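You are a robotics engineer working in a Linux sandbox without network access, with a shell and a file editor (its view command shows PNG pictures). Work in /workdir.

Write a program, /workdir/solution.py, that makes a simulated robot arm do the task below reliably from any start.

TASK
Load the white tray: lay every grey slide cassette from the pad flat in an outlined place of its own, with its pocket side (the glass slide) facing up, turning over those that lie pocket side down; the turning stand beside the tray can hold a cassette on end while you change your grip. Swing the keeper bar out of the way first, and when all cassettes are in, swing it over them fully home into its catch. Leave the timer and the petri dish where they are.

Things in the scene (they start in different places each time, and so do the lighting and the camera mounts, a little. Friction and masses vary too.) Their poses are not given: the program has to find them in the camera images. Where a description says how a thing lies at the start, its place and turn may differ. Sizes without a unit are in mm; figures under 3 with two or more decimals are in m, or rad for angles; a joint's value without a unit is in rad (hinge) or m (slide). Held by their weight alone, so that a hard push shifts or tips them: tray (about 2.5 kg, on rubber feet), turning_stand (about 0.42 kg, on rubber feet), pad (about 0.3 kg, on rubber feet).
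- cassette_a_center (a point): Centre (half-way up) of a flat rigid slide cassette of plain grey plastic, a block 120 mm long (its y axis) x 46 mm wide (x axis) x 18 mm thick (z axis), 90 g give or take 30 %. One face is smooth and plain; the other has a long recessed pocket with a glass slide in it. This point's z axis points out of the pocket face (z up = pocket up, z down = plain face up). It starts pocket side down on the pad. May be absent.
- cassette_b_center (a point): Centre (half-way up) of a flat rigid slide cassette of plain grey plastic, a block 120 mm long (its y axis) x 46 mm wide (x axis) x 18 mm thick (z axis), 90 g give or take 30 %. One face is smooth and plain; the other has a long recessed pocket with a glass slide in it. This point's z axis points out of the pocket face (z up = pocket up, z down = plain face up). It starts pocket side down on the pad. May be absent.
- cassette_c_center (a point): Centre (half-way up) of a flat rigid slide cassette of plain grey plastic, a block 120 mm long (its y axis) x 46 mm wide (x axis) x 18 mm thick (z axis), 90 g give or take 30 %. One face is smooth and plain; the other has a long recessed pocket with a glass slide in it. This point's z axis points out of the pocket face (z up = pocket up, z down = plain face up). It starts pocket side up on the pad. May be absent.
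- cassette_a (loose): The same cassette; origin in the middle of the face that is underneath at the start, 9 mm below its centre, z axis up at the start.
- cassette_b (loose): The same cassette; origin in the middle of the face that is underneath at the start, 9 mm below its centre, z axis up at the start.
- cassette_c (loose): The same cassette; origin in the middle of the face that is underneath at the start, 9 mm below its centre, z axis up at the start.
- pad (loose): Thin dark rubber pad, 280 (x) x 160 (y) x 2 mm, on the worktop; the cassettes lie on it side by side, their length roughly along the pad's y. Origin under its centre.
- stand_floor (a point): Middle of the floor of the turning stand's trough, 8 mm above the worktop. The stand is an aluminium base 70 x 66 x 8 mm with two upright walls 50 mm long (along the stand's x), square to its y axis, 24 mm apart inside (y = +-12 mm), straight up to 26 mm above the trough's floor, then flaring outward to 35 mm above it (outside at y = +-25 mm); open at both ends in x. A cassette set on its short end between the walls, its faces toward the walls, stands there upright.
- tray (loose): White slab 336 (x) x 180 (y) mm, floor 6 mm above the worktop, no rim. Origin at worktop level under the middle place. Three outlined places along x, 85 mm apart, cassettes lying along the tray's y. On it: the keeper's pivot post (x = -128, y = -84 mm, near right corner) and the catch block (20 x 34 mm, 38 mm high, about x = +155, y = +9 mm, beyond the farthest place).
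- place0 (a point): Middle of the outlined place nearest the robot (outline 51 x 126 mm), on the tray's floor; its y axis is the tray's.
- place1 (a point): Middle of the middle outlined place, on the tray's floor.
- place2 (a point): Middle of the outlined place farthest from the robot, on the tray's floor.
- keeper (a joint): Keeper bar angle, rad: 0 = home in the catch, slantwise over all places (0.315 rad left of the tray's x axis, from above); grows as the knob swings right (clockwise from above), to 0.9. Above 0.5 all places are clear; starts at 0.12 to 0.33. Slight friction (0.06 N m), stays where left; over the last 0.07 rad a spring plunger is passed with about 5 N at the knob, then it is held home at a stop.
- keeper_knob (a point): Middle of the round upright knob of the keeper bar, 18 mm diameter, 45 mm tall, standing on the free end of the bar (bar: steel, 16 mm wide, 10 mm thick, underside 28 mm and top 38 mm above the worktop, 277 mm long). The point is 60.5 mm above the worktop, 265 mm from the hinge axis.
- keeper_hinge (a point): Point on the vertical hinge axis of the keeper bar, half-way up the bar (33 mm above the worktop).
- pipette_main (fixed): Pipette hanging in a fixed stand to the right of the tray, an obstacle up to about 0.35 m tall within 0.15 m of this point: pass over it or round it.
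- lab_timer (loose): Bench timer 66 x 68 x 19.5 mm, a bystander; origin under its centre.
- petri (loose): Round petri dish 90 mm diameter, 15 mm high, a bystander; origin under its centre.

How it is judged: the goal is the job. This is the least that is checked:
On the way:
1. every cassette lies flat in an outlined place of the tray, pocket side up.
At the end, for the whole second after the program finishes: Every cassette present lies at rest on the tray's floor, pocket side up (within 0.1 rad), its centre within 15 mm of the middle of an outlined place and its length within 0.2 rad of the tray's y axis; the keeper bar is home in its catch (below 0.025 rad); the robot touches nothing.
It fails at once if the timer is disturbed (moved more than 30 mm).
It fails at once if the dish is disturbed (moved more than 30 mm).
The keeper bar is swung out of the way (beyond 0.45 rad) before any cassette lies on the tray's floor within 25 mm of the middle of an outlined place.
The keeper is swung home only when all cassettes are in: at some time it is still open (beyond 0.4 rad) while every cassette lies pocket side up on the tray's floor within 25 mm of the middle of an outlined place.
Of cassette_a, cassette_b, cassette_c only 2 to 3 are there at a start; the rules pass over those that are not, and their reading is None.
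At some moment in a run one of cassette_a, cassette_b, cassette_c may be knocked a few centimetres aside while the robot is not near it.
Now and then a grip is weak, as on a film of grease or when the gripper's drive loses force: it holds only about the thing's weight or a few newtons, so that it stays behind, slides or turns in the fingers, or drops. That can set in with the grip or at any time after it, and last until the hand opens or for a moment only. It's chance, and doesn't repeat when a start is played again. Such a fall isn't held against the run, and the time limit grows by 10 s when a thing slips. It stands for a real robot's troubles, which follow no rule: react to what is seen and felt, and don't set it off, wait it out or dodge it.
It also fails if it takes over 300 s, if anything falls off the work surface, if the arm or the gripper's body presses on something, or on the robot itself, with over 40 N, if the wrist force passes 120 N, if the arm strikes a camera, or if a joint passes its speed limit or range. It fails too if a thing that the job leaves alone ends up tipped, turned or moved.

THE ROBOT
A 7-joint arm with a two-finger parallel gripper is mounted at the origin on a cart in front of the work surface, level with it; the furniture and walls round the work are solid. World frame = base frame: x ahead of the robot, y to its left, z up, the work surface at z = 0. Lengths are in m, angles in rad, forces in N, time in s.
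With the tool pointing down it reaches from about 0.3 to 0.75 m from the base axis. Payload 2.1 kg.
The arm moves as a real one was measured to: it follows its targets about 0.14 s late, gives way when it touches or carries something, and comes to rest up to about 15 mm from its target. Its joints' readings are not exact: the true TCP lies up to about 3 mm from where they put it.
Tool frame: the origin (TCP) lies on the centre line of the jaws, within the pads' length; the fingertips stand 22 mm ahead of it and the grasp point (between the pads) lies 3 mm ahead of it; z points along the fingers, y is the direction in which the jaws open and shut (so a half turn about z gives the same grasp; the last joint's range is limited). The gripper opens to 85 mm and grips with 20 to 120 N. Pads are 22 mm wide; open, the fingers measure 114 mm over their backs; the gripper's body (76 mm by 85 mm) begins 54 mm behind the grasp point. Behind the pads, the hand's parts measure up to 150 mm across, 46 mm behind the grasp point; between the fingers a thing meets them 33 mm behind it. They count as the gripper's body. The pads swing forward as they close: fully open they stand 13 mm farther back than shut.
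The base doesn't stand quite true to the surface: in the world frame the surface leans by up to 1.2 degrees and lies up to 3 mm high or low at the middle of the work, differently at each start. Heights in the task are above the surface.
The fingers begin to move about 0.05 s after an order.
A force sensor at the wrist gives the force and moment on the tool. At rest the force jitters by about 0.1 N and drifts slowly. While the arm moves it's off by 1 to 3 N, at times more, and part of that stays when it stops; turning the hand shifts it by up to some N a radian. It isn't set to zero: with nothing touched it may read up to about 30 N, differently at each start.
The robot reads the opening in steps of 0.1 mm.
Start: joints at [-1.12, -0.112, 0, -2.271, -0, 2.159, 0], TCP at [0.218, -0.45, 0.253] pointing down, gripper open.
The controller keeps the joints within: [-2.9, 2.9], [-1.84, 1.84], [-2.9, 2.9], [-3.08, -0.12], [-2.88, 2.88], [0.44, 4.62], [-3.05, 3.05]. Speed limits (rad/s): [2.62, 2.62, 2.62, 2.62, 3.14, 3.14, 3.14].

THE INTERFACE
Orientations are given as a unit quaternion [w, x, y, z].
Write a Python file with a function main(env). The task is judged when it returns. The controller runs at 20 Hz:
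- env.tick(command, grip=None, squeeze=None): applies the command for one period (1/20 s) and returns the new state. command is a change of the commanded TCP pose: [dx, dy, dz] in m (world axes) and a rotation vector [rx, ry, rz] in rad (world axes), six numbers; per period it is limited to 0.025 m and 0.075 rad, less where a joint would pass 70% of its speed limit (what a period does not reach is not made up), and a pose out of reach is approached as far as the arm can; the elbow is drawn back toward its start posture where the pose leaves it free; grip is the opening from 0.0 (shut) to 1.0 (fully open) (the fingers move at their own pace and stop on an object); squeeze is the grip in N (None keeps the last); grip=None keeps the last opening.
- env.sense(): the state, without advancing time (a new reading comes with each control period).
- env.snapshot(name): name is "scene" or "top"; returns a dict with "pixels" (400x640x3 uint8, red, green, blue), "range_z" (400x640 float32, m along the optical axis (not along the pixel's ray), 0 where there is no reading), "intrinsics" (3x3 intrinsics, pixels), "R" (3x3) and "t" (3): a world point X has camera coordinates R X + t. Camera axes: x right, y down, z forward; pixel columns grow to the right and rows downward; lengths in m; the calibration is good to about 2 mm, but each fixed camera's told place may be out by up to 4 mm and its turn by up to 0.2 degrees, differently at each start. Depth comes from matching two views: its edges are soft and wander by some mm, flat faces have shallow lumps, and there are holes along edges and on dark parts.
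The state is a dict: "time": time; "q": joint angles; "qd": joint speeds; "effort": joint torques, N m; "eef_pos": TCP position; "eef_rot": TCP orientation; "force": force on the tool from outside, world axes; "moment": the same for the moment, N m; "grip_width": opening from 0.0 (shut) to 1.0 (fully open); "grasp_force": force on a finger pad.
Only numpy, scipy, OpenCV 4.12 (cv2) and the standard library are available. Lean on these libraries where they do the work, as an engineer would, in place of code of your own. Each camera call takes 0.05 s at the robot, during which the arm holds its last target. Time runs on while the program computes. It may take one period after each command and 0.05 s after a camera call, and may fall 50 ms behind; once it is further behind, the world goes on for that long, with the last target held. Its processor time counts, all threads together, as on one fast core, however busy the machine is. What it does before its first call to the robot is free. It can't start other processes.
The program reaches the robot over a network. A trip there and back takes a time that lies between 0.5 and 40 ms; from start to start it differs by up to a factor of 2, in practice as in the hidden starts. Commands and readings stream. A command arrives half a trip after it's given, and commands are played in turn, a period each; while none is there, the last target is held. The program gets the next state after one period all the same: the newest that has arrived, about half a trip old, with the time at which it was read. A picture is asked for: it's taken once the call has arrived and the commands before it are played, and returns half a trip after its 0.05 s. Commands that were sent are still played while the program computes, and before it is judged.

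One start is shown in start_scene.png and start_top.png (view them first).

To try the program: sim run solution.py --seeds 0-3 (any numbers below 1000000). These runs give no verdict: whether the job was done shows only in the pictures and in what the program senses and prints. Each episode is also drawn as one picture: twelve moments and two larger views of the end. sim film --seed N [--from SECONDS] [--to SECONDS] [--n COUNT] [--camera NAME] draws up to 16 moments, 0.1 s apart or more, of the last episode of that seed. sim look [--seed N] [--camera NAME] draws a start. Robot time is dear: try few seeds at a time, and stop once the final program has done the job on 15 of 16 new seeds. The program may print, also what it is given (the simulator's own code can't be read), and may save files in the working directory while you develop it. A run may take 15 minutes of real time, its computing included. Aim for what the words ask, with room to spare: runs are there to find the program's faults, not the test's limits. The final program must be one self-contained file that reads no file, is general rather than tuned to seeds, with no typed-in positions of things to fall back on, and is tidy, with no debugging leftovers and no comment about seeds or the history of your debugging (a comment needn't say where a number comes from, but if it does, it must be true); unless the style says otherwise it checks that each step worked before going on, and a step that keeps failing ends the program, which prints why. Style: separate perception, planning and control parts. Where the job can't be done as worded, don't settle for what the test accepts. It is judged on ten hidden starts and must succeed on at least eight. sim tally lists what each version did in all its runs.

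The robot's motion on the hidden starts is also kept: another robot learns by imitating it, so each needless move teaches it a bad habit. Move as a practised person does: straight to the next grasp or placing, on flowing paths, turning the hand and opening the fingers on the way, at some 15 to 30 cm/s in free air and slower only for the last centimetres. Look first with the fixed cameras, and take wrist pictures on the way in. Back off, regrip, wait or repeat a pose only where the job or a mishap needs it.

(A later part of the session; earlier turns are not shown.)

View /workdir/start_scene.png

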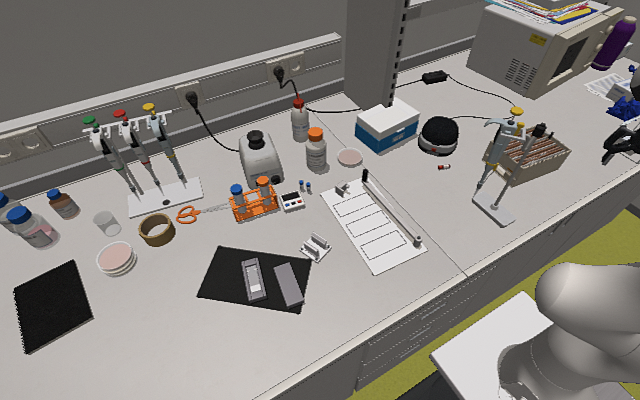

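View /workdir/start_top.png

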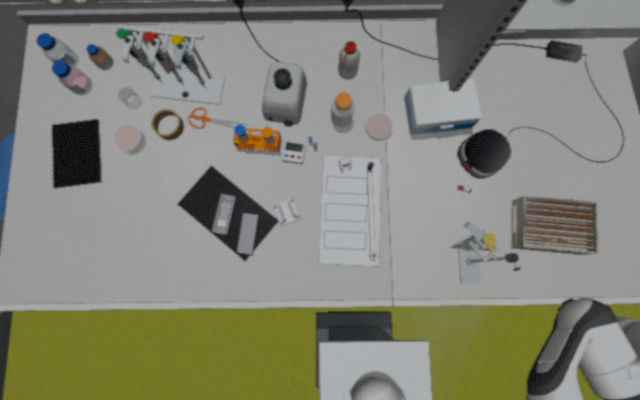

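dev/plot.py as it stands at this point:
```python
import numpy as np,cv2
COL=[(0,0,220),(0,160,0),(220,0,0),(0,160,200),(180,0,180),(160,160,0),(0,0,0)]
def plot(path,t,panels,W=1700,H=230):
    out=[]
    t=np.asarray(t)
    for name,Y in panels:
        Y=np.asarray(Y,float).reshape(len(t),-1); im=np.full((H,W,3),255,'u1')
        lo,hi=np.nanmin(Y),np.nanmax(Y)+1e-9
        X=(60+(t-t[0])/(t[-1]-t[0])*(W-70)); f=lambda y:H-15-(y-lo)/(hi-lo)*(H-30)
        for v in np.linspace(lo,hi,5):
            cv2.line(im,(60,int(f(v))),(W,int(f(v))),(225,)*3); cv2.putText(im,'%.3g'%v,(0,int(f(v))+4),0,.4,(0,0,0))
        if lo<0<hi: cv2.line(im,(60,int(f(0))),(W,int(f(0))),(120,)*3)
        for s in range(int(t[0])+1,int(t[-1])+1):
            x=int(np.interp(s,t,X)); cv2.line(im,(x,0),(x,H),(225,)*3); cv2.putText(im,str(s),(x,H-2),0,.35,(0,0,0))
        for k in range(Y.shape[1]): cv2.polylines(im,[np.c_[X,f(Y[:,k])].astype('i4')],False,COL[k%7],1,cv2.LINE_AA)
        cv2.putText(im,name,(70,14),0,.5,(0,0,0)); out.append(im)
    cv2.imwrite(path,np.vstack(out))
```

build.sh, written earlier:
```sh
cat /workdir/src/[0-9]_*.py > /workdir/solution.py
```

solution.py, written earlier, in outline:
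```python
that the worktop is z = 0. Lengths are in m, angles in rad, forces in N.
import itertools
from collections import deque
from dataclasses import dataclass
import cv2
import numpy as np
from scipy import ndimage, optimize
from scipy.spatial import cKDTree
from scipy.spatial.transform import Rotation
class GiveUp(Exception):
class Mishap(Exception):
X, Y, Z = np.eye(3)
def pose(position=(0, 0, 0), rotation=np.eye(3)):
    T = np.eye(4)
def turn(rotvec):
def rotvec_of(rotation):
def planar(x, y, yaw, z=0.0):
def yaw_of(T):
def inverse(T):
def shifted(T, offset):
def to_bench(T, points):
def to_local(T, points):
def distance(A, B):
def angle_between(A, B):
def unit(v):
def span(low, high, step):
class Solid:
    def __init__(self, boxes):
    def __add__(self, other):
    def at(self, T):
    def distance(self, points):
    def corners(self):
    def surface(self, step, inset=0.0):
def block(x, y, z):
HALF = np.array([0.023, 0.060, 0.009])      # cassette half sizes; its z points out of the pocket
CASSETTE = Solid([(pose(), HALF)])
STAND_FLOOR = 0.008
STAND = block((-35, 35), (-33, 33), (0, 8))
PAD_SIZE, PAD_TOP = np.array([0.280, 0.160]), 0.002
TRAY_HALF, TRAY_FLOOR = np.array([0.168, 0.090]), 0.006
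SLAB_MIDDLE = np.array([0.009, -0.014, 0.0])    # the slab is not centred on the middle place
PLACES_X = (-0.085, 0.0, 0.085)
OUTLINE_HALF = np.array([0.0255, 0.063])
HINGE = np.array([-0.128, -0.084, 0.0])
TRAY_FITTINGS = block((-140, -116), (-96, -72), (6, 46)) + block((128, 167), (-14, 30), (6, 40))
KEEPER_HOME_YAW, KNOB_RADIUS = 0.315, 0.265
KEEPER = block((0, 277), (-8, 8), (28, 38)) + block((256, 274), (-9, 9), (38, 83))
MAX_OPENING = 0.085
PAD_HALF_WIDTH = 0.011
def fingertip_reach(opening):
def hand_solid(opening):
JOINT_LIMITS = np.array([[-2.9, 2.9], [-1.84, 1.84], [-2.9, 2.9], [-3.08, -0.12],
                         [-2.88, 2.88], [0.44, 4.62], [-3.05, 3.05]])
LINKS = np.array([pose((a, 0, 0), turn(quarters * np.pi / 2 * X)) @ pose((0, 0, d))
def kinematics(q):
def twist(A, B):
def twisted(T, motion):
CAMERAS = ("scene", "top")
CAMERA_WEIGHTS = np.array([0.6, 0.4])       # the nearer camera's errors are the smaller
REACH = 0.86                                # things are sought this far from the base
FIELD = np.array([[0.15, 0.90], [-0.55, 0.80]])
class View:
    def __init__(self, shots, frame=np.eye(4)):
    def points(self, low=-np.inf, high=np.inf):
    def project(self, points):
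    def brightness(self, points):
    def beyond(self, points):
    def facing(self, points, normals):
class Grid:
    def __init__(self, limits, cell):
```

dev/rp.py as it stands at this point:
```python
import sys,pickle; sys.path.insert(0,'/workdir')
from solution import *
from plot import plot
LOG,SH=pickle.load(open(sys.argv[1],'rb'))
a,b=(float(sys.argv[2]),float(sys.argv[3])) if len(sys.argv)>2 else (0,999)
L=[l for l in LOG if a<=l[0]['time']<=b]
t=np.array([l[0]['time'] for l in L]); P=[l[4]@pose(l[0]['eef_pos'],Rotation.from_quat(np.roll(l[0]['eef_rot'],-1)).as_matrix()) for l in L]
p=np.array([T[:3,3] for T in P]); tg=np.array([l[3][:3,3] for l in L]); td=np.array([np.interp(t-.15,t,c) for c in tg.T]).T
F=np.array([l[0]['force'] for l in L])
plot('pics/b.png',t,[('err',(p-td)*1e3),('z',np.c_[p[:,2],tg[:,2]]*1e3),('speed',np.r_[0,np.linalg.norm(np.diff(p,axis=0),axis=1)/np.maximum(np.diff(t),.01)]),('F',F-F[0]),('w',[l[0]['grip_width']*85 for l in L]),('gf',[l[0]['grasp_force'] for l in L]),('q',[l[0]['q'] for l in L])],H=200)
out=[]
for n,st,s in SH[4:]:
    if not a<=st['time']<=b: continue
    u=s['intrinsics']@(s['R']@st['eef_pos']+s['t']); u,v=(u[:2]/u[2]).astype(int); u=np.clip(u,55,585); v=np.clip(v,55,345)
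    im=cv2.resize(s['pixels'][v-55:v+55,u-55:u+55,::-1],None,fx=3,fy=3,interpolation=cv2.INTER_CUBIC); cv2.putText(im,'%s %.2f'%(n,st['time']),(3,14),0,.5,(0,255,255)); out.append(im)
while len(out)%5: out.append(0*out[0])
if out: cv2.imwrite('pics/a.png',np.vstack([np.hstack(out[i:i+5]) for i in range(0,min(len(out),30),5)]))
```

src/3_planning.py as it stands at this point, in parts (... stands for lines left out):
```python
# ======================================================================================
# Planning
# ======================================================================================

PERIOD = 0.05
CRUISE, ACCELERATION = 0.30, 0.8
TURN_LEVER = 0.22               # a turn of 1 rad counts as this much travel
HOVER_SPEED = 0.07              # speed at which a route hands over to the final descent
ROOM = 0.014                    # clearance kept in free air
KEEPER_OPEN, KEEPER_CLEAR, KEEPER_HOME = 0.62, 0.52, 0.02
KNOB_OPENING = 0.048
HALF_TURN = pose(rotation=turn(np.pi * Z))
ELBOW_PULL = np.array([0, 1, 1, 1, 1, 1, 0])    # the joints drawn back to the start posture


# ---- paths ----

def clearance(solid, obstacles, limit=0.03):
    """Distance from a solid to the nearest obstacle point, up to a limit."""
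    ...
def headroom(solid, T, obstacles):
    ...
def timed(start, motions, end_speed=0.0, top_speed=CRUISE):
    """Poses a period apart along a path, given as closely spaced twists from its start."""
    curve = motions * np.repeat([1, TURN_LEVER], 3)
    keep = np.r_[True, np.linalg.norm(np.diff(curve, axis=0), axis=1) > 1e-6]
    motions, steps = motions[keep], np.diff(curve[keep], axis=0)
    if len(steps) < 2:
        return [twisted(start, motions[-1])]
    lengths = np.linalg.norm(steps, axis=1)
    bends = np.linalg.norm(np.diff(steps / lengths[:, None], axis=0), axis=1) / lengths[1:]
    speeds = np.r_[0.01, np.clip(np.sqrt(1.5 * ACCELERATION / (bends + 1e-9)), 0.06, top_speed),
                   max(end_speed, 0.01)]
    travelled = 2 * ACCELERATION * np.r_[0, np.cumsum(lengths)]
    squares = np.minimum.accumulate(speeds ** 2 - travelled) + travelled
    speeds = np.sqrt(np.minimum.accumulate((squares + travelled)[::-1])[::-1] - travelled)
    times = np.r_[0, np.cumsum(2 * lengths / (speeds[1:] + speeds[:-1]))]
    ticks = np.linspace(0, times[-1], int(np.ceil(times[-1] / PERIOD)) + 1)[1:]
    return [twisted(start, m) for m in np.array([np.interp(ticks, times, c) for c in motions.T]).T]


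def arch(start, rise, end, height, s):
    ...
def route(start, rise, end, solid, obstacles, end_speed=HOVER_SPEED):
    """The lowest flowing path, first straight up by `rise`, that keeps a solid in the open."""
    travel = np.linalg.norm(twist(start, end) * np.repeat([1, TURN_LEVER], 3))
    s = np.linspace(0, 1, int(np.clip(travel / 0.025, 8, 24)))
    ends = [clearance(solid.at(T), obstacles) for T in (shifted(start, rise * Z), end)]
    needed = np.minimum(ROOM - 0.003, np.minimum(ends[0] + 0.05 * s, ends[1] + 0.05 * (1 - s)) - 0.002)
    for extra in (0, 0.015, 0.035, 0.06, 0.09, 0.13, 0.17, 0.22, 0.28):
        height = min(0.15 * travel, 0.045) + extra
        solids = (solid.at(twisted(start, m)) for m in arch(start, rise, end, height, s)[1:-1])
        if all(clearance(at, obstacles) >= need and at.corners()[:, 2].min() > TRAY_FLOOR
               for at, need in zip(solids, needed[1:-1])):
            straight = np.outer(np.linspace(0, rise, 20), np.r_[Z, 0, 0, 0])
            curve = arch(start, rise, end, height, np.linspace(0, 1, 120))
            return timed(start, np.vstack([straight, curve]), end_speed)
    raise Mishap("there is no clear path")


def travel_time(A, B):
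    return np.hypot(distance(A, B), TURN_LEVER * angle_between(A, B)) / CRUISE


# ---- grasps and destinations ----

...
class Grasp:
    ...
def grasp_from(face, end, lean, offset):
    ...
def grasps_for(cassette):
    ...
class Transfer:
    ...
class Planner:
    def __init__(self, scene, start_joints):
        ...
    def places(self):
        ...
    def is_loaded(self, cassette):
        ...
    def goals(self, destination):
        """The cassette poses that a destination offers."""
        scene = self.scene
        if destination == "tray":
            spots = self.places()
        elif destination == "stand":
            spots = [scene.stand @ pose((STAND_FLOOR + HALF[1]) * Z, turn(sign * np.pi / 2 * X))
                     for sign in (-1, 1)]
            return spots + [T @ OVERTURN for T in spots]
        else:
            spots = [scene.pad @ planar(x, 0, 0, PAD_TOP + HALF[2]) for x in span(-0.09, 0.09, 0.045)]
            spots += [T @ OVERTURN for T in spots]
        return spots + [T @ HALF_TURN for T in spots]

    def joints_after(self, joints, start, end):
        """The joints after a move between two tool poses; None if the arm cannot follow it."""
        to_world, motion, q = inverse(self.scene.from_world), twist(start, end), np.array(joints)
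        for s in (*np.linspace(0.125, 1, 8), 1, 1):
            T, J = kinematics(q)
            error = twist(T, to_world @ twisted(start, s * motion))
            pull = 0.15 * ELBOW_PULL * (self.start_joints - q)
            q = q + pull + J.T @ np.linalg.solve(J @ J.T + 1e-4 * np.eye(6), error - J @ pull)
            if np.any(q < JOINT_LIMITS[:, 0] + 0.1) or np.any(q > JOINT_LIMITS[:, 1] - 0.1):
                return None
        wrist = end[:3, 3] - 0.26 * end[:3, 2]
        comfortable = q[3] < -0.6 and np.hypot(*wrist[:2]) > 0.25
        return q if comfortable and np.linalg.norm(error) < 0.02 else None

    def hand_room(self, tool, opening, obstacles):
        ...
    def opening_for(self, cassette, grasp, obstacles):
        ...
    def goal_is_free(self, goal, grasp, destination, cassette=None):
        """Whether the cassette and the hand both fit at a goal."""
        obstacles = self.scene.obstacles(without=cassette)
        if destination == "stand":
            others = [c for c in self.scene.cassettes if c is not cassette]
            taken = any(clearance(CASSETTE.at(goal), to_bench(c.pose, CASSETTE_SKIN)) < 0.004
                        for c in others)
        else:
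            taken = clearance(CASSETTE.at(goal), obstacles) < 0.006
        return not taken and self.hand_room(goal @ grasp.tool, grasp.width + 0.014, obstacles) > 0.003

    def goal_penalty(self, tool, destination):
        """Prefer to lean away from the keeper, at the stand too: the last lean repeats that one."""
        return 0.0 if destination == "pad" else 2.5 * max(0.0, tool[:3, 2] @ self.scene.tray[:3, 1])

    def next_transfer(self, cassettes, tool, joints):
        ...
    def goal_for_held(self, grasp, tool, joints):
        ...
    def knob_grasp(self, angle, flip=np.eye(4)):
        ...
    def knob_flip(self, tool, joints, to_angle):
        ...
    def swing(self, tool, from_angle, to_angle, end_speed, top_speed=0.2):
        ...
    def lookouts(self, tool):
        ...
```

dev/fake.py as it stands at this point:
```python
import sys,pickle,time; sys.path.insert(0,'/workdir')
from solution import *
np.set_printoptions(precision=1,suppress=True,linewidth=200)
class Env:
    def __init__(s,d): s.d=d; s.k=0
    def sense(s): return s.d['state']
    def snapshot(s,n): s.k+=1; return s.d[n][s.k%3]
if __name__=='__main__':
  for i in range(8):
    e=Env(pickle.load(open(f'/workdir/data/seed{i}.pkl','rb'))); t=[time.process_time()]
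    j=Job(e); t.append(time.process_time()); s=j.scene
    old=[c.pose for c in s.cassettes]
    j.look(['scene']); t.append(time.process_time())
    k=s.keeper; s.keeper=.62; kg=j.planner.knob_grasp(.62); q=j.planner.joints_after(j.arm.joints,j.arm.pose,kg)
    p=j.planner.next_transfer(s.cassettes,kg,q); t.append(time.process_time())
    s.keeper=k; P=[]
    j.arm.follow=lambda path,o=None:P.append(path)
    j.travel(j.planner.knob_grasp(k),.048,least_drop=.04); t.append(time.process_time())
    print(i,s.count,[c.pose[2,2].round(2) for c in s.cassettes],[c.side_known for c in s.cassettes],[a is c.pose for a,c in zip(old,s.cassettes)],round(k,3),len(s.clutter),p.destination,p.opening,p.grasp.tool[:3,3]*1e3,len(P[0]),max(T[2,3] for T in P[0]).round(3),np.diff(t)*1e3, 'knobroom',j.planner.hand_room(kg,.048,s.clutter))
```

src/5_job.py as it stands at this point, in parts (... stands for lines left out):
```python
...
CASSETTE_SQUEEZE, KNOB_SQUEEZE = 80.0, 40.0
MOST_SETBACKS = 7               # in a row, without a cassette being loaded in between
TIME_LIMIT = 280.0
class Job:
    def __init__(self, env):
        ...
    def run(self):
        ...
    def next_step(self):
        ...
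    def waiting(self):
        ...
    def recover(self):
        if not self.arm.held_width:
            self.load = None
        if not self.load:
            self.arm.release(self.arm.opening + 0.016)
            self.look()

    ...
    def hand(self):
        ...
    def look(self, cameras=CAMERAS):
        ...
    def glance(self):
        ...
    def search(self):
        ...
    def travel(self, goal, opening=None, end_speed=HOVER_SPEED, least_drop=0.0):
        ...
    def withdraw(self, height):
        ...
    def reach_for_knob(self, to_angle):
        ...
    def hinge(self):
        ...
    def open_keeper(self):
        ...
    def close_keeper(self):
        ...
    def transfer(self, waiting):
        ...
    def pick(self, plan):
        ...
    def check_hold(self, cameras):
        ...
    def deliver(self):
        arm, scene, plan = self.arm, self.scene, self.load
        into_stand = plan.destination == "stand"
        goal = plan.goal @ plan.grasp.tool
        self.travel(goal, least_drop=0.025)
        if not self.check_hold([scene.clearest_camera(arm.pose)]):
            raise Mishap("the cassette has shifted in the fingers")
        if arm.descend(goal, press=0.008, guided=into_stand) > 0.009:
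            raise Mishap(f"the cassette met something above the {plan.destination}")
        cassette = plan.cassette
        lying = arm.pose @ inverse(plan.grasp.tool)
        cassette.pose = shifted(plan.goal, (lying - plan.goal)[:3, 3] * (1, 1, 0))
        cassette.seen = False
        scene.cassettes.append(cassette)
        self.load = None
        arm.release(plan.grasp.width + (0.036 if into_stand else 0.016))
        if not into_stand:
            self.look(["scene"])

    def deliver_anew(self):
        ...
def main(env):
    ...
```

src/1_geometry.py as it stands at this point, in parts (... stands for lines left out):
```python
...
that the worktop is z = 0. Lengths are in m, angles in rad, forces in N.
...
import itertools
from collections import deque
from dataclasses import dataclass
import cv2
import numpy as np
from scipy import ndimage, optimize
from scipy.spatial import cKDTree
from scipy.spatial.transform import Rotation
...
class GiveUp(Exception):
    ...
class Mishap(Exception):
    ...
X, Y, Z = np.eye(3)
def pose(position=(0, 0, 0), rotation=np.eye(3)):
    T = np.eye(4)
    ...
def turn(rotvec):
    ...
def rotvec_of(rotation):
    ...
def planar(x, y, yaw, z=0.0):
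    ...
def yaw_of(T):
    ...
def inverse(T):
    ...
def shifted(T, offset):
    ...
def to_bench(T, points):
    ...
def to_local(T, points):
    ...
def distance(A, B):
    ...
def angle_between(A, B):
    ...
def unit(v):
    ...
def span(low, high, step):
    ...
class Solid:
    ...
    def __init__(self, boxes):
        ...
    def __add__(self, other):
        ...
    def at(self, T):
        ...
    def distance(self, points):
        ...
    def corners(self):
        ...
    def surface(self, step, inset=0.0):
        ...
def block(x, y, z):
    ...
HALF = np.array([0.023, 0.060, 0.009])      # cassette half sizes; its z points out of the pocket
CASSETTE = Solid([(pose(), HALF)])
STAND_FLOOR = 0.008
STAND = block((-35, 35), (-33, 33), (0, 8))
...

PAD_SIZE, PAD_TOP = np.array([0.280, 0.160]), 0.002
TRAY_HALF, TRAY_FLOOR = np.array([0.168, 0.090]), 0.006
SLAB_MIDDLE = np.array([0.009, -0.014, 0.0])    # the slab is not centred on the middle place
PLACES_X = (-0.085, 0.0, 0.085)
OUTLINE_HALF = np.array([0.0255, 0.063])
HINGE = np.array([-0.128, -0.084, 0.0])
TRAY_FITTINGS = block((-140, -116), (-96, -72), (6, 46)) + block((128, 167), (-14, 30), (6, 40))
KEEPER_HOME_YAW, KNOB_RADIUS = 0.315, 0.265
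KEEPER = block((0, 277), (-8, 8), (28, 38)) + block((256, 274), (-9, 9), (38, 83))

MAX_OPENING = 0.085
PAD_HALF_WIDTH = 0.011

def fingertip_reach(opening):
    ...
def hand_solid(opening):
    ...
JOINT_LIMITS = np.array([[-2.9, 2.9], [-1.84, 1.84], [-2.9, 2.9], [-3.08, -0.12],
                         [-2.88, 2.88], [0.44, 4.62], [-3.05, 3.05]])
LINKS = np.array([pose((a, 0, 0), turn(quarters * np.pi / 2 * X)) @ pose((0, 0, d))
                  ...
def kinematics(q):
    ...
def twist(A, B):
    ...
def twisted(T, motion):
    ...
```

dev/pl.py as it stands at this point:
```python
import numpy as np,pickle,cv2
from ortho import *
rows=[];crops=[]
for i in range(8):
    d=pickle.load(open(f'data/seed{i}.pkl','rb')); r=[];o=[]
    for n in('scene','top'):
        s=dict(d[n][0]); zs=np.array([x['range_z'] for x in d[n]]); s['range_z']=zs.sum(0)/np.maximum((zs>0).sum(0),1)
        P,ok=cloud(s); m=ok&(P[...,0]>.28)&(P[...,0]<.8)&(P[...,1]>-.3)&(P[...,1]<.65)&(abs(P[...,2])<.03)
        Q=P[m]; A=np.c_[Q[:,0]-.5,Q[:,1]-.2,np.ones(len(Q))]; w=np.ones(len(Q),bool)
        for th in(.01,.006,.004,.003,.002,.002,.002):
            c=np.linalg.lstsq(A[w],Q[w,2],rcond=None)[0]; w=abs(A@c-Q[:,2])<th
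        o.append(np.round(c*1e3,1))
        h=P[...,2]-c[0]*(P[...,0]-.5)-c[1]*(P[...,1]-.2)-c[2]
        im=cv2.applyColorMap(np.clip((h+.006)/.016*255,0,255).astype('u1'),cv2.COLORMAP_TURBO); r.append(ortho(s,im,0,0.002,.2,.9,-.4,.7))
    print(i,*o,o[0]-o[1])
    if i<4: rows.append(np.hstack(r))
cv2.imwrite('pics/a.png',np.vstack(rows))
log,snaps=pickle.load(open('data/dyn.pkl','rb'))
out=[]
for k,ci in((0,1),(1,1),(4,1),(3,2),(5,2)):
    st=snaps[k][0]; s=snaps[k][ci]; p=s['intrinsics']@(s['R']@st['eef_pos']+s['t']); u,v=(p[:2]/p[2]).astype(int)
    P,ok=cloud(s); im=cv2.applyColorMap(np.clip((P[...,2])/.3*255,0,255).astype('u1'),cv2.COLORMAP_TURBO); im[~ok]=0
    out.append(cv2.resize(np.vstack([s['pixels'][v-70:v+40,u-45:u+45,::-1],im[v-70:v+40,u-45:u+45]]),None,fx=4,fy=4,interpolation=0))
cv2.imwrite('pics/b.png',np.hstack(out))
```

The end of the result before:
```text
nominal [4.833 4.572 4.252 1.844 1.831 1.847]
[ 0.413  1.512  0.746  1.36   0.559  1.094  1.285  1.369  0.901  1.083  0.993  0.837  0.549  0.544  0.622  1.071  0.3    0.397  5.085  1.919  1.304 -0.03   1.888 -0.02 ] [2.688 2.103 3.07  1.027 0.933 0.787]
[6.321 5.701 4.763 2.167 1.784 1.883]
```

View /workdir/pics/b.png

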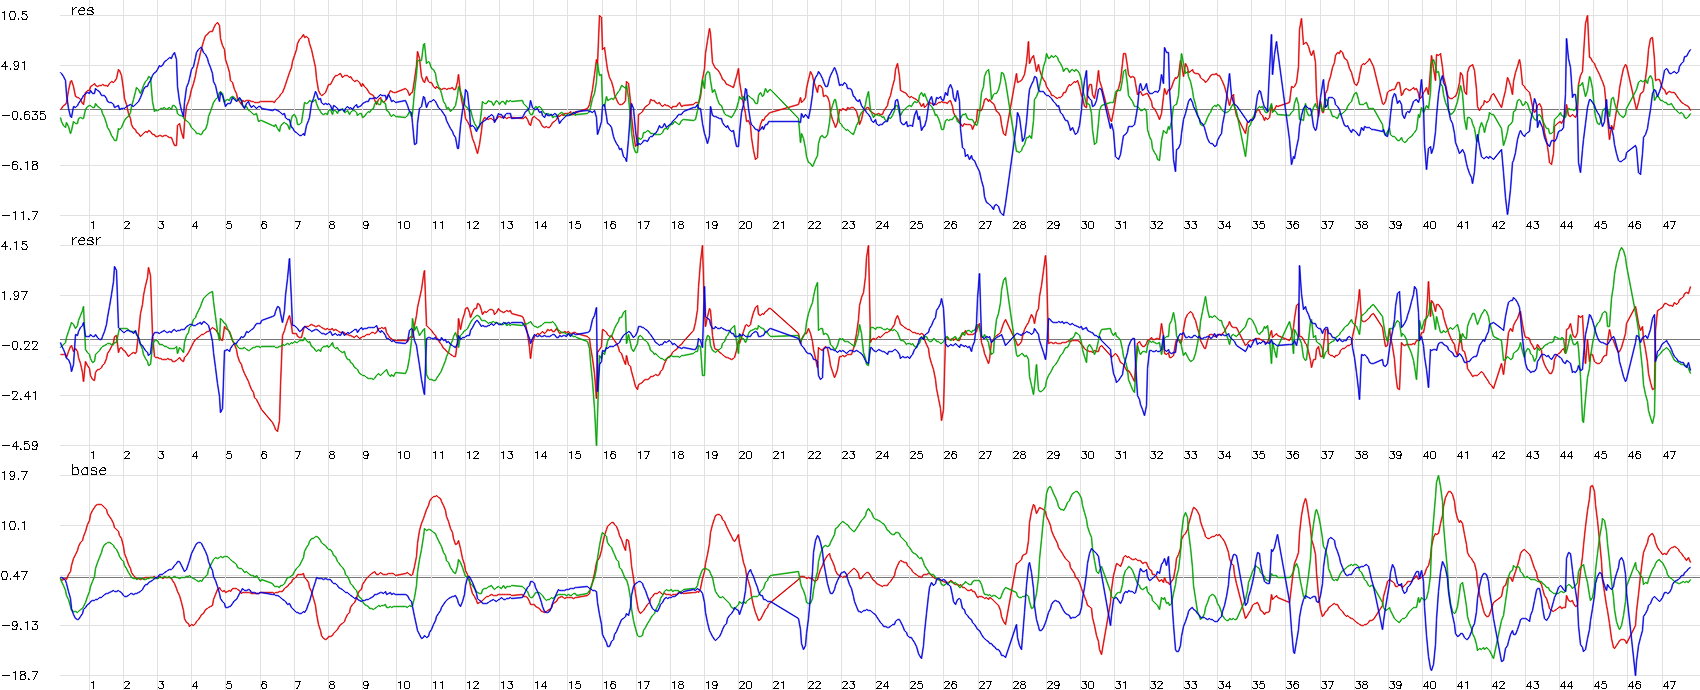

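```bash
cd /workdir; cat > dev/fwd.py <<'E'
import sys,pickle; sys.path.insert(0,'/workdir')
from solution import *
from plot import plot
np.set_printoptions(precision=3,suppress=True,linewidth=200)
def P(s): return pose(s['eef_pos'],Rotation.from_quat(np.roll(s['eef_rot'],-1)).as_matrix())
LOG,SH=pickle.load(open('data/r_0.45633.pkl','rb'))
# linear time-varying surrogate along the recorded joint path
t=np.array([l[0]['time'] for l in LOG]); Q=np.array([l[0]['q'] for l in LOG])
KQ=np.array([40,30,50,25,35,25,10.]);DQ=np.array([4,6,5,5,3,2,1.])
def frames(q):
    sp=np.array([pose(rotation=turn(a*Z)) for a in q]); return np.array(list(itertools.accumulate(LINKS@sp,np.matmul)))
class Sim:
    def __init__(s,x,q0):
        s.x=x; s.q=q0.copy(); s.q0=q0.copy(); s.qc=q0.copy(); s.qd=np.zeros(7); s.C=kinematics(q0)[0]; s.t=0.; s.prev=s.qc
    def state(s):
        T=kinematics(s.q)[0]; return dict(time=s.t,q=s.q.copy(),qd=s.qd.copy(),eef_pos=T[:3,3],eef_rot=np.roll(Rotation.from_matrix(T[:3,:3]).as_quat(),1),force=np.zeros(3),grip_width=1.,grasp_force=0)
    def sense(s): return s.state()
    def tick(s,c,g=None,q=None,ik=True):
        x=s.x; old=s.qc
        if ik:
          s.C=twisted(s.C,np.array(c)); qc=s.qc
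          for it in range(2):
            T,J=kinematics(qc); pull=.03*ELBOW_PULL*(s.q0-qc)*(it==0); qc=qc+pull+J.T@np.linalg.solve(J@J.T,twist(T,s.C)-J@pull)
          s.qc=qc
        else: s.qc=c
        F=frames(s.q); J=kinematics(s.q)[1]; M=np.eye(7)*x[21]
        for m,k,pt in((x[18],3,F[3,:3,3]),(x[19],5,F[5,:3,3]),(x[20],7,F[6,:3,3]-.13*F[6,:3,2])):
            Jp=np.cross(F[:,:3,2],pt-F[:,:3,3]).T; Jp[:,k:]=0; M+=m*Jp.T@Jp
        K=np.diag(KQ)+J.T@np.diag(np.repeat(x[0:2]*[750,15],3))@J; Dm=np.diag(x[4:11]*DQ)+J.T@np.diag(np.repeat(x[2:4]*[37,2],3))@J
        h=.01
        for k in range(5):
            qc=old+(s.qc-old)*np.clip((k+1)/5-x[23],0,1) if x[23]<=0 else (s.prev+(old-s.prev)*(1+(k+1)/5-x[23]) if (k+1)/5<x[23] else old+(s.qc-old)*((k+1)/5-x[23]))
            v=s.qd
            for _ in range(2):
                v=np.linalg.solve(M+h*(Dm+np.diag(x[11:18]/np.maximum(abs(v),.002)))+h*h*K,M@s.qd+h*(K@(qc-s.q)-x[22]*Jp[2]))
            s.qd=v; s.q=s.q+h*v
        s.prev=old; s.t+=.05; return s.state()
X0=np.array([0.413,1.512,0.746,1.36,0.559,1.094,1.285,1.369,0.901,1.083,0.993,0.837,0.549,0.544,0.622,1.071,0.3,0.397,5.085,1.919,1.304,0.03,1.5,0.3])
def ticks():
    out=[];last=None
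    for l in LOG:
        if last is not None:
            for _ in range(int(round((l[0]['time']-last)/.05))-1): out.append(None)
        out.append(l); last=l[0]['time']
    return out
if __name__=='__main__':
    TK=ticks(); s=Sim(X0,SH[0][1]['q']); QC=[]
    for l in TK: s.tick(np.zeros(6) if l is None else l[1]); QC.append(s.qc)
    def res(x):
        s=Sim(x,SH[0][1]['q']); r=[]
        for l,qc in zip(TK,QC):
            st=s.tick(qc,ik=False)
            if l is not None: r.append(twist(P(st),P(l[0]))*np.array([1,1,1,.15,.15,.15])*1e3)
        return np.array(r)
    print(res(X0).std(0))
    r=optimize.least_squares(lambda x:np.r_[res(x).ravel(),3*(x-X0)/np.maximum(X0,.3)],X0,loss='soft_l1',max_nfev=8,diff_step=.02,bounds=(0.005,20)); print(r.x,res(r.x).std(0)); np.save('data/x.npy',r.x)
    plot('pics/b.png',t,[('r',res(r.x)[:,:3])])
E
export OMP_NUM_THREADS=1 OPENBLAS_NUM_THREADS=1; time python3 dev/fwd.py
```

```text
[2.449 2.658 3.036 0.997 0.913 0.878]
[0.415 1.613 0.674 1.454 0.531 0.704 1.236 1.142 0.796 1.258 0.885 1.169 1.287 0.653 0.959 1.241 0.241 0.446 6.486 0.013 3.581 0.005 2.137 0.641] [1.562 1.611 1.779 0.587 0.642 0.437]

real	1m1.851s
user	1m1.631s
sys	0m0.110s
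```

```bash
cd /workdir; python3 - <<'E'
p='src/3_planning.py'; s=open(p).read()
s=s.replace("CRUISE, ACCELERATION = 0.30, 0.8","CRUISE, ACCELERATION = 0.29, 0.6")
s=s.replace("""    return [twisted(start, m) for m in np.array([np.interp(ticks, times, c) for c in motions.T]).T]
""","""    samples = np.array([np.interp(ticks, times, column) for column in motions.T]).T
    onward = (motions[-1] - motions[-2]) / lengths[-1] * end_speed * PERIOD
    samples = np.vstack([np.zeros((3, 6)), samples, motions[-1] + np.outer((1, 2, 3), onward)])
    samples = ndimage.convolve1d(samples, np.array([1, 2, 3, 2, 1]) / 9, axis=0, mode="nearest")
    return [twisted(start, m) for m in samples[2:-3 if end_speed else -1]]
""")
open(p,'w').write(s)
E
sh dev/build.sh
cat > dev/fake2.py <<'E'
import sys,pickle,time; sys.path.insert(0,'/workdir')
from solution import *
import solution
from fwd import Sim
class Env(Sim):
    def __init__(s,d,x):
        super().__init__(x,np.array(d['state']['q'])); s.d=d; s.k=0; s.w=1.; s.obj=0
    def snapshot(s,n): s.k+=1; return s.d[n][s.k%3]
    def state(s): st=super().state(); st['grip_width']=s.w; st['grasp_force']=10*(s.w<=s.obj); return st
    def tick(s,c,g=None,q=None):
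        if g is not None: s.w=max(s.w+np.clip(g-s.w,-.08,.08),s.obj if g==0 else 0)
        return super().tick(c)
def make(i,x,rec):
    e=Env(pickle.load(open(f'/workdir/data/seed{i}.pkl','rb')),x); j=Job(e); a=j.arm
    def hold(*k): e.tick(np.zeros(6)); a.refresh(); rec.append(None); return True
    j.look=hold; j.check_hold=hold
    g=a.grip
    def grip(w,f): e.obj=w/.085; g(w,f)
    a.grip=grip
    sw=j.planner.swing
    def swing(t,f,to,*k): j.scene.keeper=to; return sw(t,f,to,*k)
    j.planner.swing=swing
    st=a.step
    def step(T,*k): st(T,*k); rec.append((T,a.pose,a.time,a.joints))
    a.step=step
    return j
if __name__=='__main__':
  x=np.load('data/x.npy')
  for i in map(int,sys.argv[1:]):
    rec=[]; j=make(i,x,rec)
    nt=j.planner.next_transfer
    def f(*a):
        t=time.process_time(); r=nt(*a)
        if r: print('   %.1f'%j.arm.time,r.destination,round(r.opening,3),(r.grasp.tool[:3,3]*1e3).round(),'pick',(r.cassette.pose@r.grasp.tool)[:3,2].round(1),'put',(r.goal@r.grasp.tool)[:3,2].round(1),r.goal[:2,3].round(2),'ms',round((time.process_time()-t)*1e3))
        return r
    j.planner.next_transfer=f
    try: j.run()
    except GiveUp as e: print(e)
    q=np.array([r[3] for r in rec if r]); print(i,j.arm.time,q.min(0).round(1),q.max(0).round(1),(abs(np.diff(q,axis=0)).max(0)*20).round(1))
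    pickle.dump((rec,j.scene.from_world),open(f'data/ref{i}.pkl','wb'))
E
export OMP_NUM_THREADS=1 OPENBLAS_NUM_THREADS=1; python3 dev/fake2.py 0 1 2 3 4 5 6 7
```

```text
   6.6 tray 0.066 [ 0.  0. 12.] pick [-0.  0. -1.] put [ 0.  0. -1.] [0.44 0.05] ms 16
   14.3 stand 0.066 [  0.  14. -14.] pick [ 0.7 -0.  -0.7] put [-0.3  0.6 -0.7] [0.51 0.3 ] ms 39
   23.0 tray 0.082 [ 0. 14. 14.] pick [ 0.3 -0.6 -0.7] put [ 0.   0.7 -0.7] [0.53 0.05] ms 23
30.3 s: there is no clear path
30.4 s: there is no clear path
30.5 s: there is no clear path
30.6 s: there is no clear path
30.7 s: there is no clear path
30.8 s: there is no clear path
30.9 s: there is no clear path
too many setbacks in a row, the last: there is no clear path
0 30.850000000000303 [-1.1 -0.3 -0.3 -2.6 -1.4  1.6 -2.6] [ 1.2  0.7  0.4 -1.7  1.   2.8  0.8] [0.8 1.  0.6 0.7 1.8 1.  1.7]
   6.4 tray 0.066 [ 0.  0. 12.] pick [-0.  0. -1.] put [ 0.  0. -1.] [0.44 0.06] ms 18
   13.6 stand 0.061 [  0. -14. -14.] pick [-0.7 -0.1 -0.7] put [ 0.4 -0.6 -0.7] [0.47 0.25] ms 12
   21.2 tray 0.082 [  0. -14.  14.] pick [-0.4  0.6 -0.7] put [-0.  -0.7 -0.7] [0.53 0.06] ms 11
   28.1 stand 0.066 [  0.  14. -14.] pick [ 0.7  0.  -0.7] put [ 0.4 -0.6 -0.7] [0.47 0.25] ms 12
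   36.2 tray 0.082 [ 0. 42. 14.] pick [-0.4  0.6 -0.7] put [-0.  -0.7 -0.7] [0.61 0.06] ms 18
1 50.44999999999927 [-1.1 -0.3 -0.4 -2.6 -1.4  1.3 -2.5] [ 1.1  1.2  0.4 -0.9  0.7  2.8  2.5] [0.7 1.2 0.3 1.4 1.9 1.2 2. ]
   5.8 stand 0.057 [  0. -14. -14.] pick [-0.7 -0.  -0.7] put [ 0.3 -0.6 -0.7] [0.51 0.2 ] ms 29
   14.0 tray 0.082 [  0. -14.  14.] pick [-0.3  0.6 -0.7] put [-0.1 -0.7 -0.7] [ 0.5  -0.01] ms 16
   21.0 stand 0.066 [  0. -14. -14.] pick [-0.7 -0.1 -0.7] put [ 0.3 -0.6 -0.7] [0.51 0.2 ] ms 15
   29.0 tray 0.082 [  0. -14.  14.] pick [-0.3  0.6 -0.7] put [-0.1 -0.7 -0.7] [ 0.58 -0.02] ms 15
   35.9 tray 0.066 [ 0. 32. 12.] pick [ 0.  0. -1.] put [ 0.  0. -1.] [ 0.67 -0.03] ms 69
2 51.49999999999921 [-1.1 -0.2 -0.3 -2.3 -0.9  1.2 -1.5] [ 0.9  1.3  0.3 -0.6  0.8  2.5  2.6] [0.7 1.3 0.4 1.6 1.9 1.4 1.9]
   6.3 stand 0.057 [  0. -14. -14.] pick [-0.7 -0.  -0.7] put [ 0.3 -0.7 -0.7] [0.46 0.2 ] ms 18
   14.0 tray 0.082 [  0. -14.  14.] pick [-0.3  0.7 -0.7] put [ 0.  -0.7 -0.7] [0.45 0.05] ms 13
   21.1 tray 0.066 [ 0.  0. 12.] pick [-0.  0. -1.] put [ 0.  0. -1.] [0.53 0.05] ms 14
3 34.85000000000016 [-1.1 -0.3 -0.2 -2.4 -0.9  1.7 -0.3] [ 0.8  0.7  0.4 -1.7  0.9  2.7  2.7] [0.7 1.  0.3 0.7 2.1 0.9 2.1]
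   6.7 tray 0.066 [ 0.  0. 12.] pick [-0. -0. -1.] put [ 0.  0. -1.] [0.46 0.04] ms 14
   13.9 stand 0.066 [  0.  -2. -14.] pick [-0.7  0.1 -0.7] put [ 0.5 -0.5 -0.7] [0.55 0.23] ms 10
27.2 s: no cassette can be grasped
27.3 s: no cassette can be grasped
27.4 s: no cassette can be grasped
27.5 s: no cassette can be grasped
27.6 s: no cassette can be grasped
27.7 s: no cassette can be grasped
27.8 s: no cassette can be grasped
too many setbacks in a row, the last: no cassette can be grasped
4 27.75000000000026 [-13396.5  -1954.3  -1068.4   -221.1   -382.3   -419.6 -33536.8] [ 2144.3  5300.9  9125.2 16449.9 20554.6  1486.1    74. ] [ 67473.2  22296.7  26827.6  59143.6  96465.    9444.7 112740.9]
   6.4 stand 0.061 [  0. -14. -14.] pick [-0.7  0.3 -0.7] put [ 0.2 -0.7 -0.7] [0.45 0.13] ms 13
   14.0 tray 0.082 [  0. -14.  14.] pick [-0.2  0.7 -0.7] put [-0.  -0.7 -0.7] [ 0.48 -0.03] ms 12
   21.2 tray 0.066 [ 0.  0. 12.] pick [ 0.  0. -1.] put [ 0.  0. -1.] [ 0.56 -0.03] ms 13
5 34.550000000000175 [-1.1 -0.2 -0.2 -2.5 -1.   1.7 -0.3] [ 0.6  0.8  0.3 -1.5  0.9  2.6  2.6] [0.7 1.  0.4 0.8 2.2 1.1 2.2]
   6.6 stand 0.061 [  0. -14. -14.] pick [-0.7  0.  -0.7] put [ 0.5 -0.5 -0.7] [0.56 0.24] ms 16
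   14.0 tray 0.082 [  0. -14.  14.] pick [-0.5  0.5 -0.7] put [ 0.  -0.7 -0.7] [0.53 0.05] ms 16
   20.9 tray 0.066 [ 0.  0. 12.] pick [-0. -0. -1.] put [ 0.  0. -1.] [0.44 0.05] ms 19
6 35.050000000000146 [-1.1 -0.3 -0.3 -2.6 -1.   1.4 -0.2] [ 0.9  1.2  0.4 -1.   0.5  2.8  2.5] [0.9 1.1 0.5 1.2 1.7 1.2 1.7]
   6.0 stand 0.061 [  0. -14. -14.] pick [-0.7 -0.  -0.7] put [ 0.4 -0.6 -0.7] [0.42 0.21] ms 12
   14.0 tray 0.082 [  0. -14.  14.] pick [-0.4  0.6 -0.7] put [-0.  -0.7 -0.7] [ 0.47 -0.06] ms 10
   21.4 stand 0.066 [  0. -14. -14.] pick [-0.7 -0.  -0.7] put [ 0.4 -0.6 -0.7] [0.42 0.21] ms 8
   29.7 tray 0.082 [  0. -14.  14.] pick [-0.4  0.6 -0.7] put [-0.  -0.7 -0.7] [ 0.56 -0.07] ms 9
7 43.849999999999646 [-1.1 -0.2 -0.3 -2.5 -1.1  1.6 -0.4] [ 0.8  0.9  0.3 -1.4  0.8  2.5  2.6] [0.8 1.1 0.5 1.1 2.3 1.2 2.3]
```

```bash
cd /workdir; python3 - <<'E'
p='src/3_planning.py'; s=open(p).read()
s=s.replace("TURN_LEVER = 0.22 ","TURN_LEVER = 0.26 ")
a=s.index("    for extra in (0, 0.015"); b=s.index("def travel_time")
s=s[:a]+'''    best_margin, best_height = -0.008, None
    for extra in (0, 0.015, 0.035, 0.06, 0.09, 0.13, 0.17, 0.22, 0.28):
        height, margin = min(0.15 * travel, 0.045) + extra, 0.0
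        for motion, need in zip(arch(start, rise, end, height, s)[1:-1], needed[1:-1]):
            there = solid.at(twisted(start, motion))
            margin = min(margin, clearance(there, obstacles) - need,
                         there.corners()[:, 2].min() - TRAY_FLOOR - need)
            if margin <= best_margin:
                break
        if margin > best_margin:
            best_margin, best_height = margin, height
        if margin >= 0:
            break
    if best_height is None:
        raise Mishap("there is no clear path")
    straight = np.outer(np.linspace(0, rise, 20), np.r_[Z, 0, 0, 0])
    curve = arch(start, rise, end, best_height, np.linspace(0, 1, 120))
    return timed(start, np.vstack([straight, curve]), end_speed)


'''+s[b:]
s=s.replace("""        to_world, motion, q = inverse(self.scene.from_world), twist(start, end), np.array(joints)
        for s in (*np.linspace(0.125, 1, 8), 1, 1):
            T, J = kinematics(q)
            error = twist(T, to_world @ twisted(start, s * motion))
""","""        to_world, q = inverse(self.scene.from_world), np.array(joints)
        for motion in arch(start, 0.0, end, 0.08, np.r_[np.linspace(0.1, 1, 10), 1]):
            T, J = kinematics(q)
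            error = twist(T, to_world @ twisted(start, motion))
""").replace("pull = 0.15 * ELBOW","pull = 0.12 * ELBOW").replace("""            if np.any(q < JOINT_LIMITS[:, 0] + 0.1) or np.any(q > JOINT_LIMITS[:, 1] - 0.1):
""","""            if np.any(np.abs(q - np.clip(q, *(JOINT_LIMITS + (0.1, -0.1)).T))) or q[3] > STRAIGHTEST_ELBOW:
""").replace("""        comfortable = q[3] < -0.6 and np.hypot(*wrist[:2]) > 0.25
        return q if comfortable and np.linalg.norm(error) < 0.02 else None
""","""        return q if np.hypot(*wrist[:2]) > 0.25 and np.linalg.norm(error) < 0.03 else None
""").replace("ELBOW_PULL = np","STRAIGHTEST_ELBOW = -1.0\nELBOW_PULL = np")
s=s.replace('''        return 0.0 if destination == "pad" else 2.5 * max(0.0, tool[:3, 2] @ self.scene.tray[:3, 1])''','''        towards_keeper = max(0.0, tool[:3, 2] @ self.scene.tray[:3, 1])
        return towards_keeper * (12.0 if destination == "tray" else 4.0)''')
s=s.replace("""            spots = self.places()
""","""            spots = self.places()
            spots[2] = shifted(spots[2], -0.003 * self.scene.tray[:3, 0])   # finger room at the catch
""").replace("grasp.width + 0.014, obstacles) > 0.003","grasp.width + RELEASE_GAP, obstacles) > 0.001").replace("KNOB_OPENING = 0.048\n","KNOB_OPENING, RELEASE_GAP = 0.048, 0.012\n")
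open(p,'w').write(s)
p='src/5_job.py'; s=open(p).read()
s=s.replace("(0.036 if into_stand else 0.016)","(0.036 if into_stand else RELEASE_GAP)").replace("self.arm.opening + 0.016","self.arm.opening + RELEASE_GAP")
open(p,'w').write(s)
p='src/1_geometry.py'; s=open(p).read()
s=s.replace("TRAY_FITTINGS = block((-140, -116), (-96, -72), (6, 46)) + block((128, 167), (-14, 30), (6, 40))","""TRAY_FITTINGS = (block((-140, -116), (-96, -72), (6, 46))         # pivot post
                 + block((138, 167), (-12, 28), (6, 39))          # catch
                 + block((129, 138), (12, 28), (6, 39)))          # its stop""")
open(p,'w').write(s)
E
sh dev/build.sh; export OMP_NUM_THREADS=1 OPENBLAS_NUM_THREADS=1; python3 dev/fake2.py 0 1 2 3 4 5 6 7
cat > dev/handcloud.py <<'E'
import sys,pickle; sys.path.insert(0,'/workdir')
from solution import *
pts=[]
_,snaps=pickle.load(open('data/dyn.pkl','rb'))
S=[(s,x) for s,a,b in snaps for x in(a,b)]+[(s,x) for n,s,x in pickle.load(open('data/r_0.45633.pkl','rb'))[1][4:]]
for s,x in S:
    p=View([x]).points(.1); pts.append(to_local(kinematics(s['q'])[0],p))
p=np.vstack(pts); p=p[(abs(p[:,0])<.2)&(abs(p[:,1])<.2)&(p[:,2]>-.36)&(p[:,2]<.03)]
im=np.full((850,1600,3),255,'u1')
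for k in(0,1):
    f=lambda q:(int(400+800*k+q[k]*2000),int(760+q[2]*2000))
    for q in p[::2]: im[f(q)[1],min(f(q)[0],1599)]=0
    for T,h in hand_solid(.06).boxes: cv2.rectangle(im,f(T[:3,3]-h),f(T[:3,3]+h),(0,0,255))
cv2.imwrite('pics/a.png',im)
E
python3 dev/handcloud.py
```

View /workdir/pics/a.png

```text
   6.7 tray 0.066 [ 0.  0. 12.] pick [-0.  0. -1.] put [ 0.  0. -1.] [0.44 0.05] ms 14
   14.6 stand 0.066 [  0.  14. -14.] pick [ 0.7 -0.  -0.7] put [ 0.3 -0.6 -0.7] [0.51 0.3 ] ms 14
   23.3 tray 0.082 [ 0. 14. 14.] pick [-0.3  0.6 -0.7] put [-0.  -0.7 -0.7] [0.53 0.05] ms 7
0 38.14999999999997 [-1.1 -0.3 -1.  -2.7 -0.7  1.6 -2.4] [ 2.   1.1  0.4 -1.7  0.9  3.3  1.3] [2.3 1.  1.8 0.7 1.4 0.7 2.3]
   6.5 tray 0.066 [ 0.  0. 12.] pick [-0.  0. -1.] put [ 0.  0. -1.] [0.44 0.06] ms 16
   13.9 stand 0.066 [  0.  -2. -14.] pick [-0.7 -0.1 -0.7] put [ 0.4 -0.6 -0.7] [0.47 0.25] ms 25
   21.9 tray 0.082 [  0. -14.  14.] pick [-0.4  0.6 -0.7] put [-0.  -0.7 -0.7] [0.53 0.06] ms 10
   29.2 stand 0.066 [  0.  14. -14.] pick [ 0.7  0.  -0.7] put [ 0.4 -0.6 -0.7] [0.47 0.25] ms 16
   37.9 tray 0.082 [ 0. 14. 14.] pick [-0.4  0.6 -0.7] put [-0.  -0.7 -0.7] [0.61 0.06] ms 8
1 52.39999999999916 [-1.1 -0.3 -0.3 -2.6 -1.4  1.4 -2.5] [ 1.1  1.1  0.4 -1.   0.7  2.8  2.5] [0.6 1.  0.3 1.2 1.6 1.1 1.8]
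   5.9 tray 0.066 [ 0.  0. 12.] pick [ 0.  0. -1.] put [ 0.  0. -1.] [ 0.5  -0.01] ms 50
   14.2 stand 0.054 [  0. -14. -14.] pick [-0.7 -0.1 -0.7] put [ 0.3 -0.6 -0.7] [0.51 0.2 ] ms 55
   22.1 tray 0.082 [  0. -14.  14.] pick [-0.3  0.6 -0.7] put [-0.1 -0.7 -0.7] [ 0.58 -0.02] ms 9
   29.3 stand 0.066 [  0.  14. -14.] pick [ 0.7  0.  -0.7] put [ 0.3 -0.6 -0.7] [0.51 0.2 ] ms 15
   37.8 tray 0.082 [ 0. 14. 14.] pick [-0.3  0.6 -0.7] put [-0.1 -0.7 -0.7] [ 0.66 -0.03] ms 8
2 52.19999999999917 [-1.1 -0.2 -0.3 -2.4 -1.9  1.5 -2.5] [ 0.9  0.9  0.3 -1.3  0.8  2.8  2.6] [0.6 0.9 0.4 0.9 1.6 0.8 2.4]
   6.4 tray 0.061 [ 0.  0. 12.] pick [-0.  0. -1.] put [ 0.  0. -1.] [0.45 0.05] ms 16
   14.2 stand 0.066 [  0. -14. -14.] pick [-0.7 -0.  -0.7] put [ 0.3 -0.7 -0.7] [0.46 0.2 ] ms 8
   22.1 tray 0.082 [  0. -14.  14.] pick [-0.3  0.7 -0.7] put [ 0.  -0.7 -0.7] [0.53 0.05] ms 8
3 36.300000000000075 [-1.1 -0.3 -0.2 -2.6 -0.9  1.7 -0.3] [ 0.8  0.7  0.4 -1.7  0.9  2.9  2.5] [0.7 1.  0.4 0.7 1.8 0.9 1.9]
   6.8 tray 0.066 [ 0.  0. 12.] pick [-0. -0. -1.] put [ 0.  0. -1.] [0.46 0.04] ms 15
   14.1 stand 0.066 [  0.  14. -14.] pick [ 0.7 -0.1 -0.7] put [ 0.5 -0.5 -0.7] [0.55 0.23] ms 20
   23.0 tray 0.082 [ 0. 14. 14.] pick [-0.5  0.5 -0.7] put [ 0.  -0.7 -0.7] [0.54 0.05] ms 9
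4 37.84999999999999 [-1.1 -0.3 -0.3 -2.6 -1.4  1.6 -2.4] [ 1.1  0.7  0.4 -1.6  0.6  2.8  2.3] [0.7 0.8 0.4 0.8 1.5 0.9 1.7]
   6.5 tray 0.066 [ 0.  0. 12.] pick [ 0.  0. -1.] put [ 0.  0. -1.] [ 0.48 -0.03] ms 13
   13.7 stand 0.066 [  0. -14. -14.] pick [-0.7  0.3 -0.7] put [ 0.2 -0.7 -0.7] [0.45 0.13] ms 7
   21.5 tray 0.082 [  0. -14.  14.] pick [-0.2  0.7 -0.7] put [-0.  -0.7 -0.7] [ 0.56 -0.03] ms 6
5 35.800000000000104 [-1.1 -0.2 -0.2 -2.5 -1.   1.7 -0.3] [ 0.6  0.8  0.3 -1.5  0.9  2.8  2.6] [0.7 0.9 0.4 0.9 1.9 1.  1.9]
   6.7 tray 0.066 [ 0.  0. 12.] pick [-0. -0. -1.] put [ 0.  0. -1.] [0.53 0.05] ms 18
   14.5 stand 0.066 [  0.  -2. -14.] pick [-0.7  0.  -0.7] put [ 0.5 -0.5 -0.7] [0.56 0.24] ms 13
   22.4 tray 0.082 [  0. -14.  14.] pick [-0.5  0.5 -0.7] put [ 0.  -0.7 -0.7] [0.61 0.06] ms 8
6 37.200000000000024 [-1.1 -0.3 -0.3 -2.3 -0.9  1.4 -0.2] [ 0.9  1.1  0.4 -1.1  0.5  2.7  2.3] [0.8 1.  0.4 1.  1.4 1.  1.8]
   6.1 stand 0.061 [  0. -14. -14.] pick [-0.7 -0.  -0.7] put [ 0.4 -0.6 -0.7] [0.42 0.21] ms 12
   14.4 tray 0.082 [  0. -14.  14.] pick [-0.4  0.6 -0.7] put [-0.  -0.7 -0.7] [ 0.47 -0.06] ms 9
   22.0 stand 0.066 [  0. -14. -14.] pick [-0.7 -0.  -0.7] put [ 0.4 -0.6 -0.7] [0.42 0.21] ms 9
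   30.7 tray 0.082 [  0. -14.  14.] pick [-0.4  0.6 -0.7] put [-0.  -0.7 -0.7] [ 0.56 -0.07] ms 7
7 45.34999999999956 [-1.1 -0.2 -0.3 -2.5 -1.1  1.6 -0.4] [ 0.8  0.9  0.3 -1.4  0.8  2.5  2.6] [0.7 1.  0.4 1.  1.9 1.1 2. ]
```

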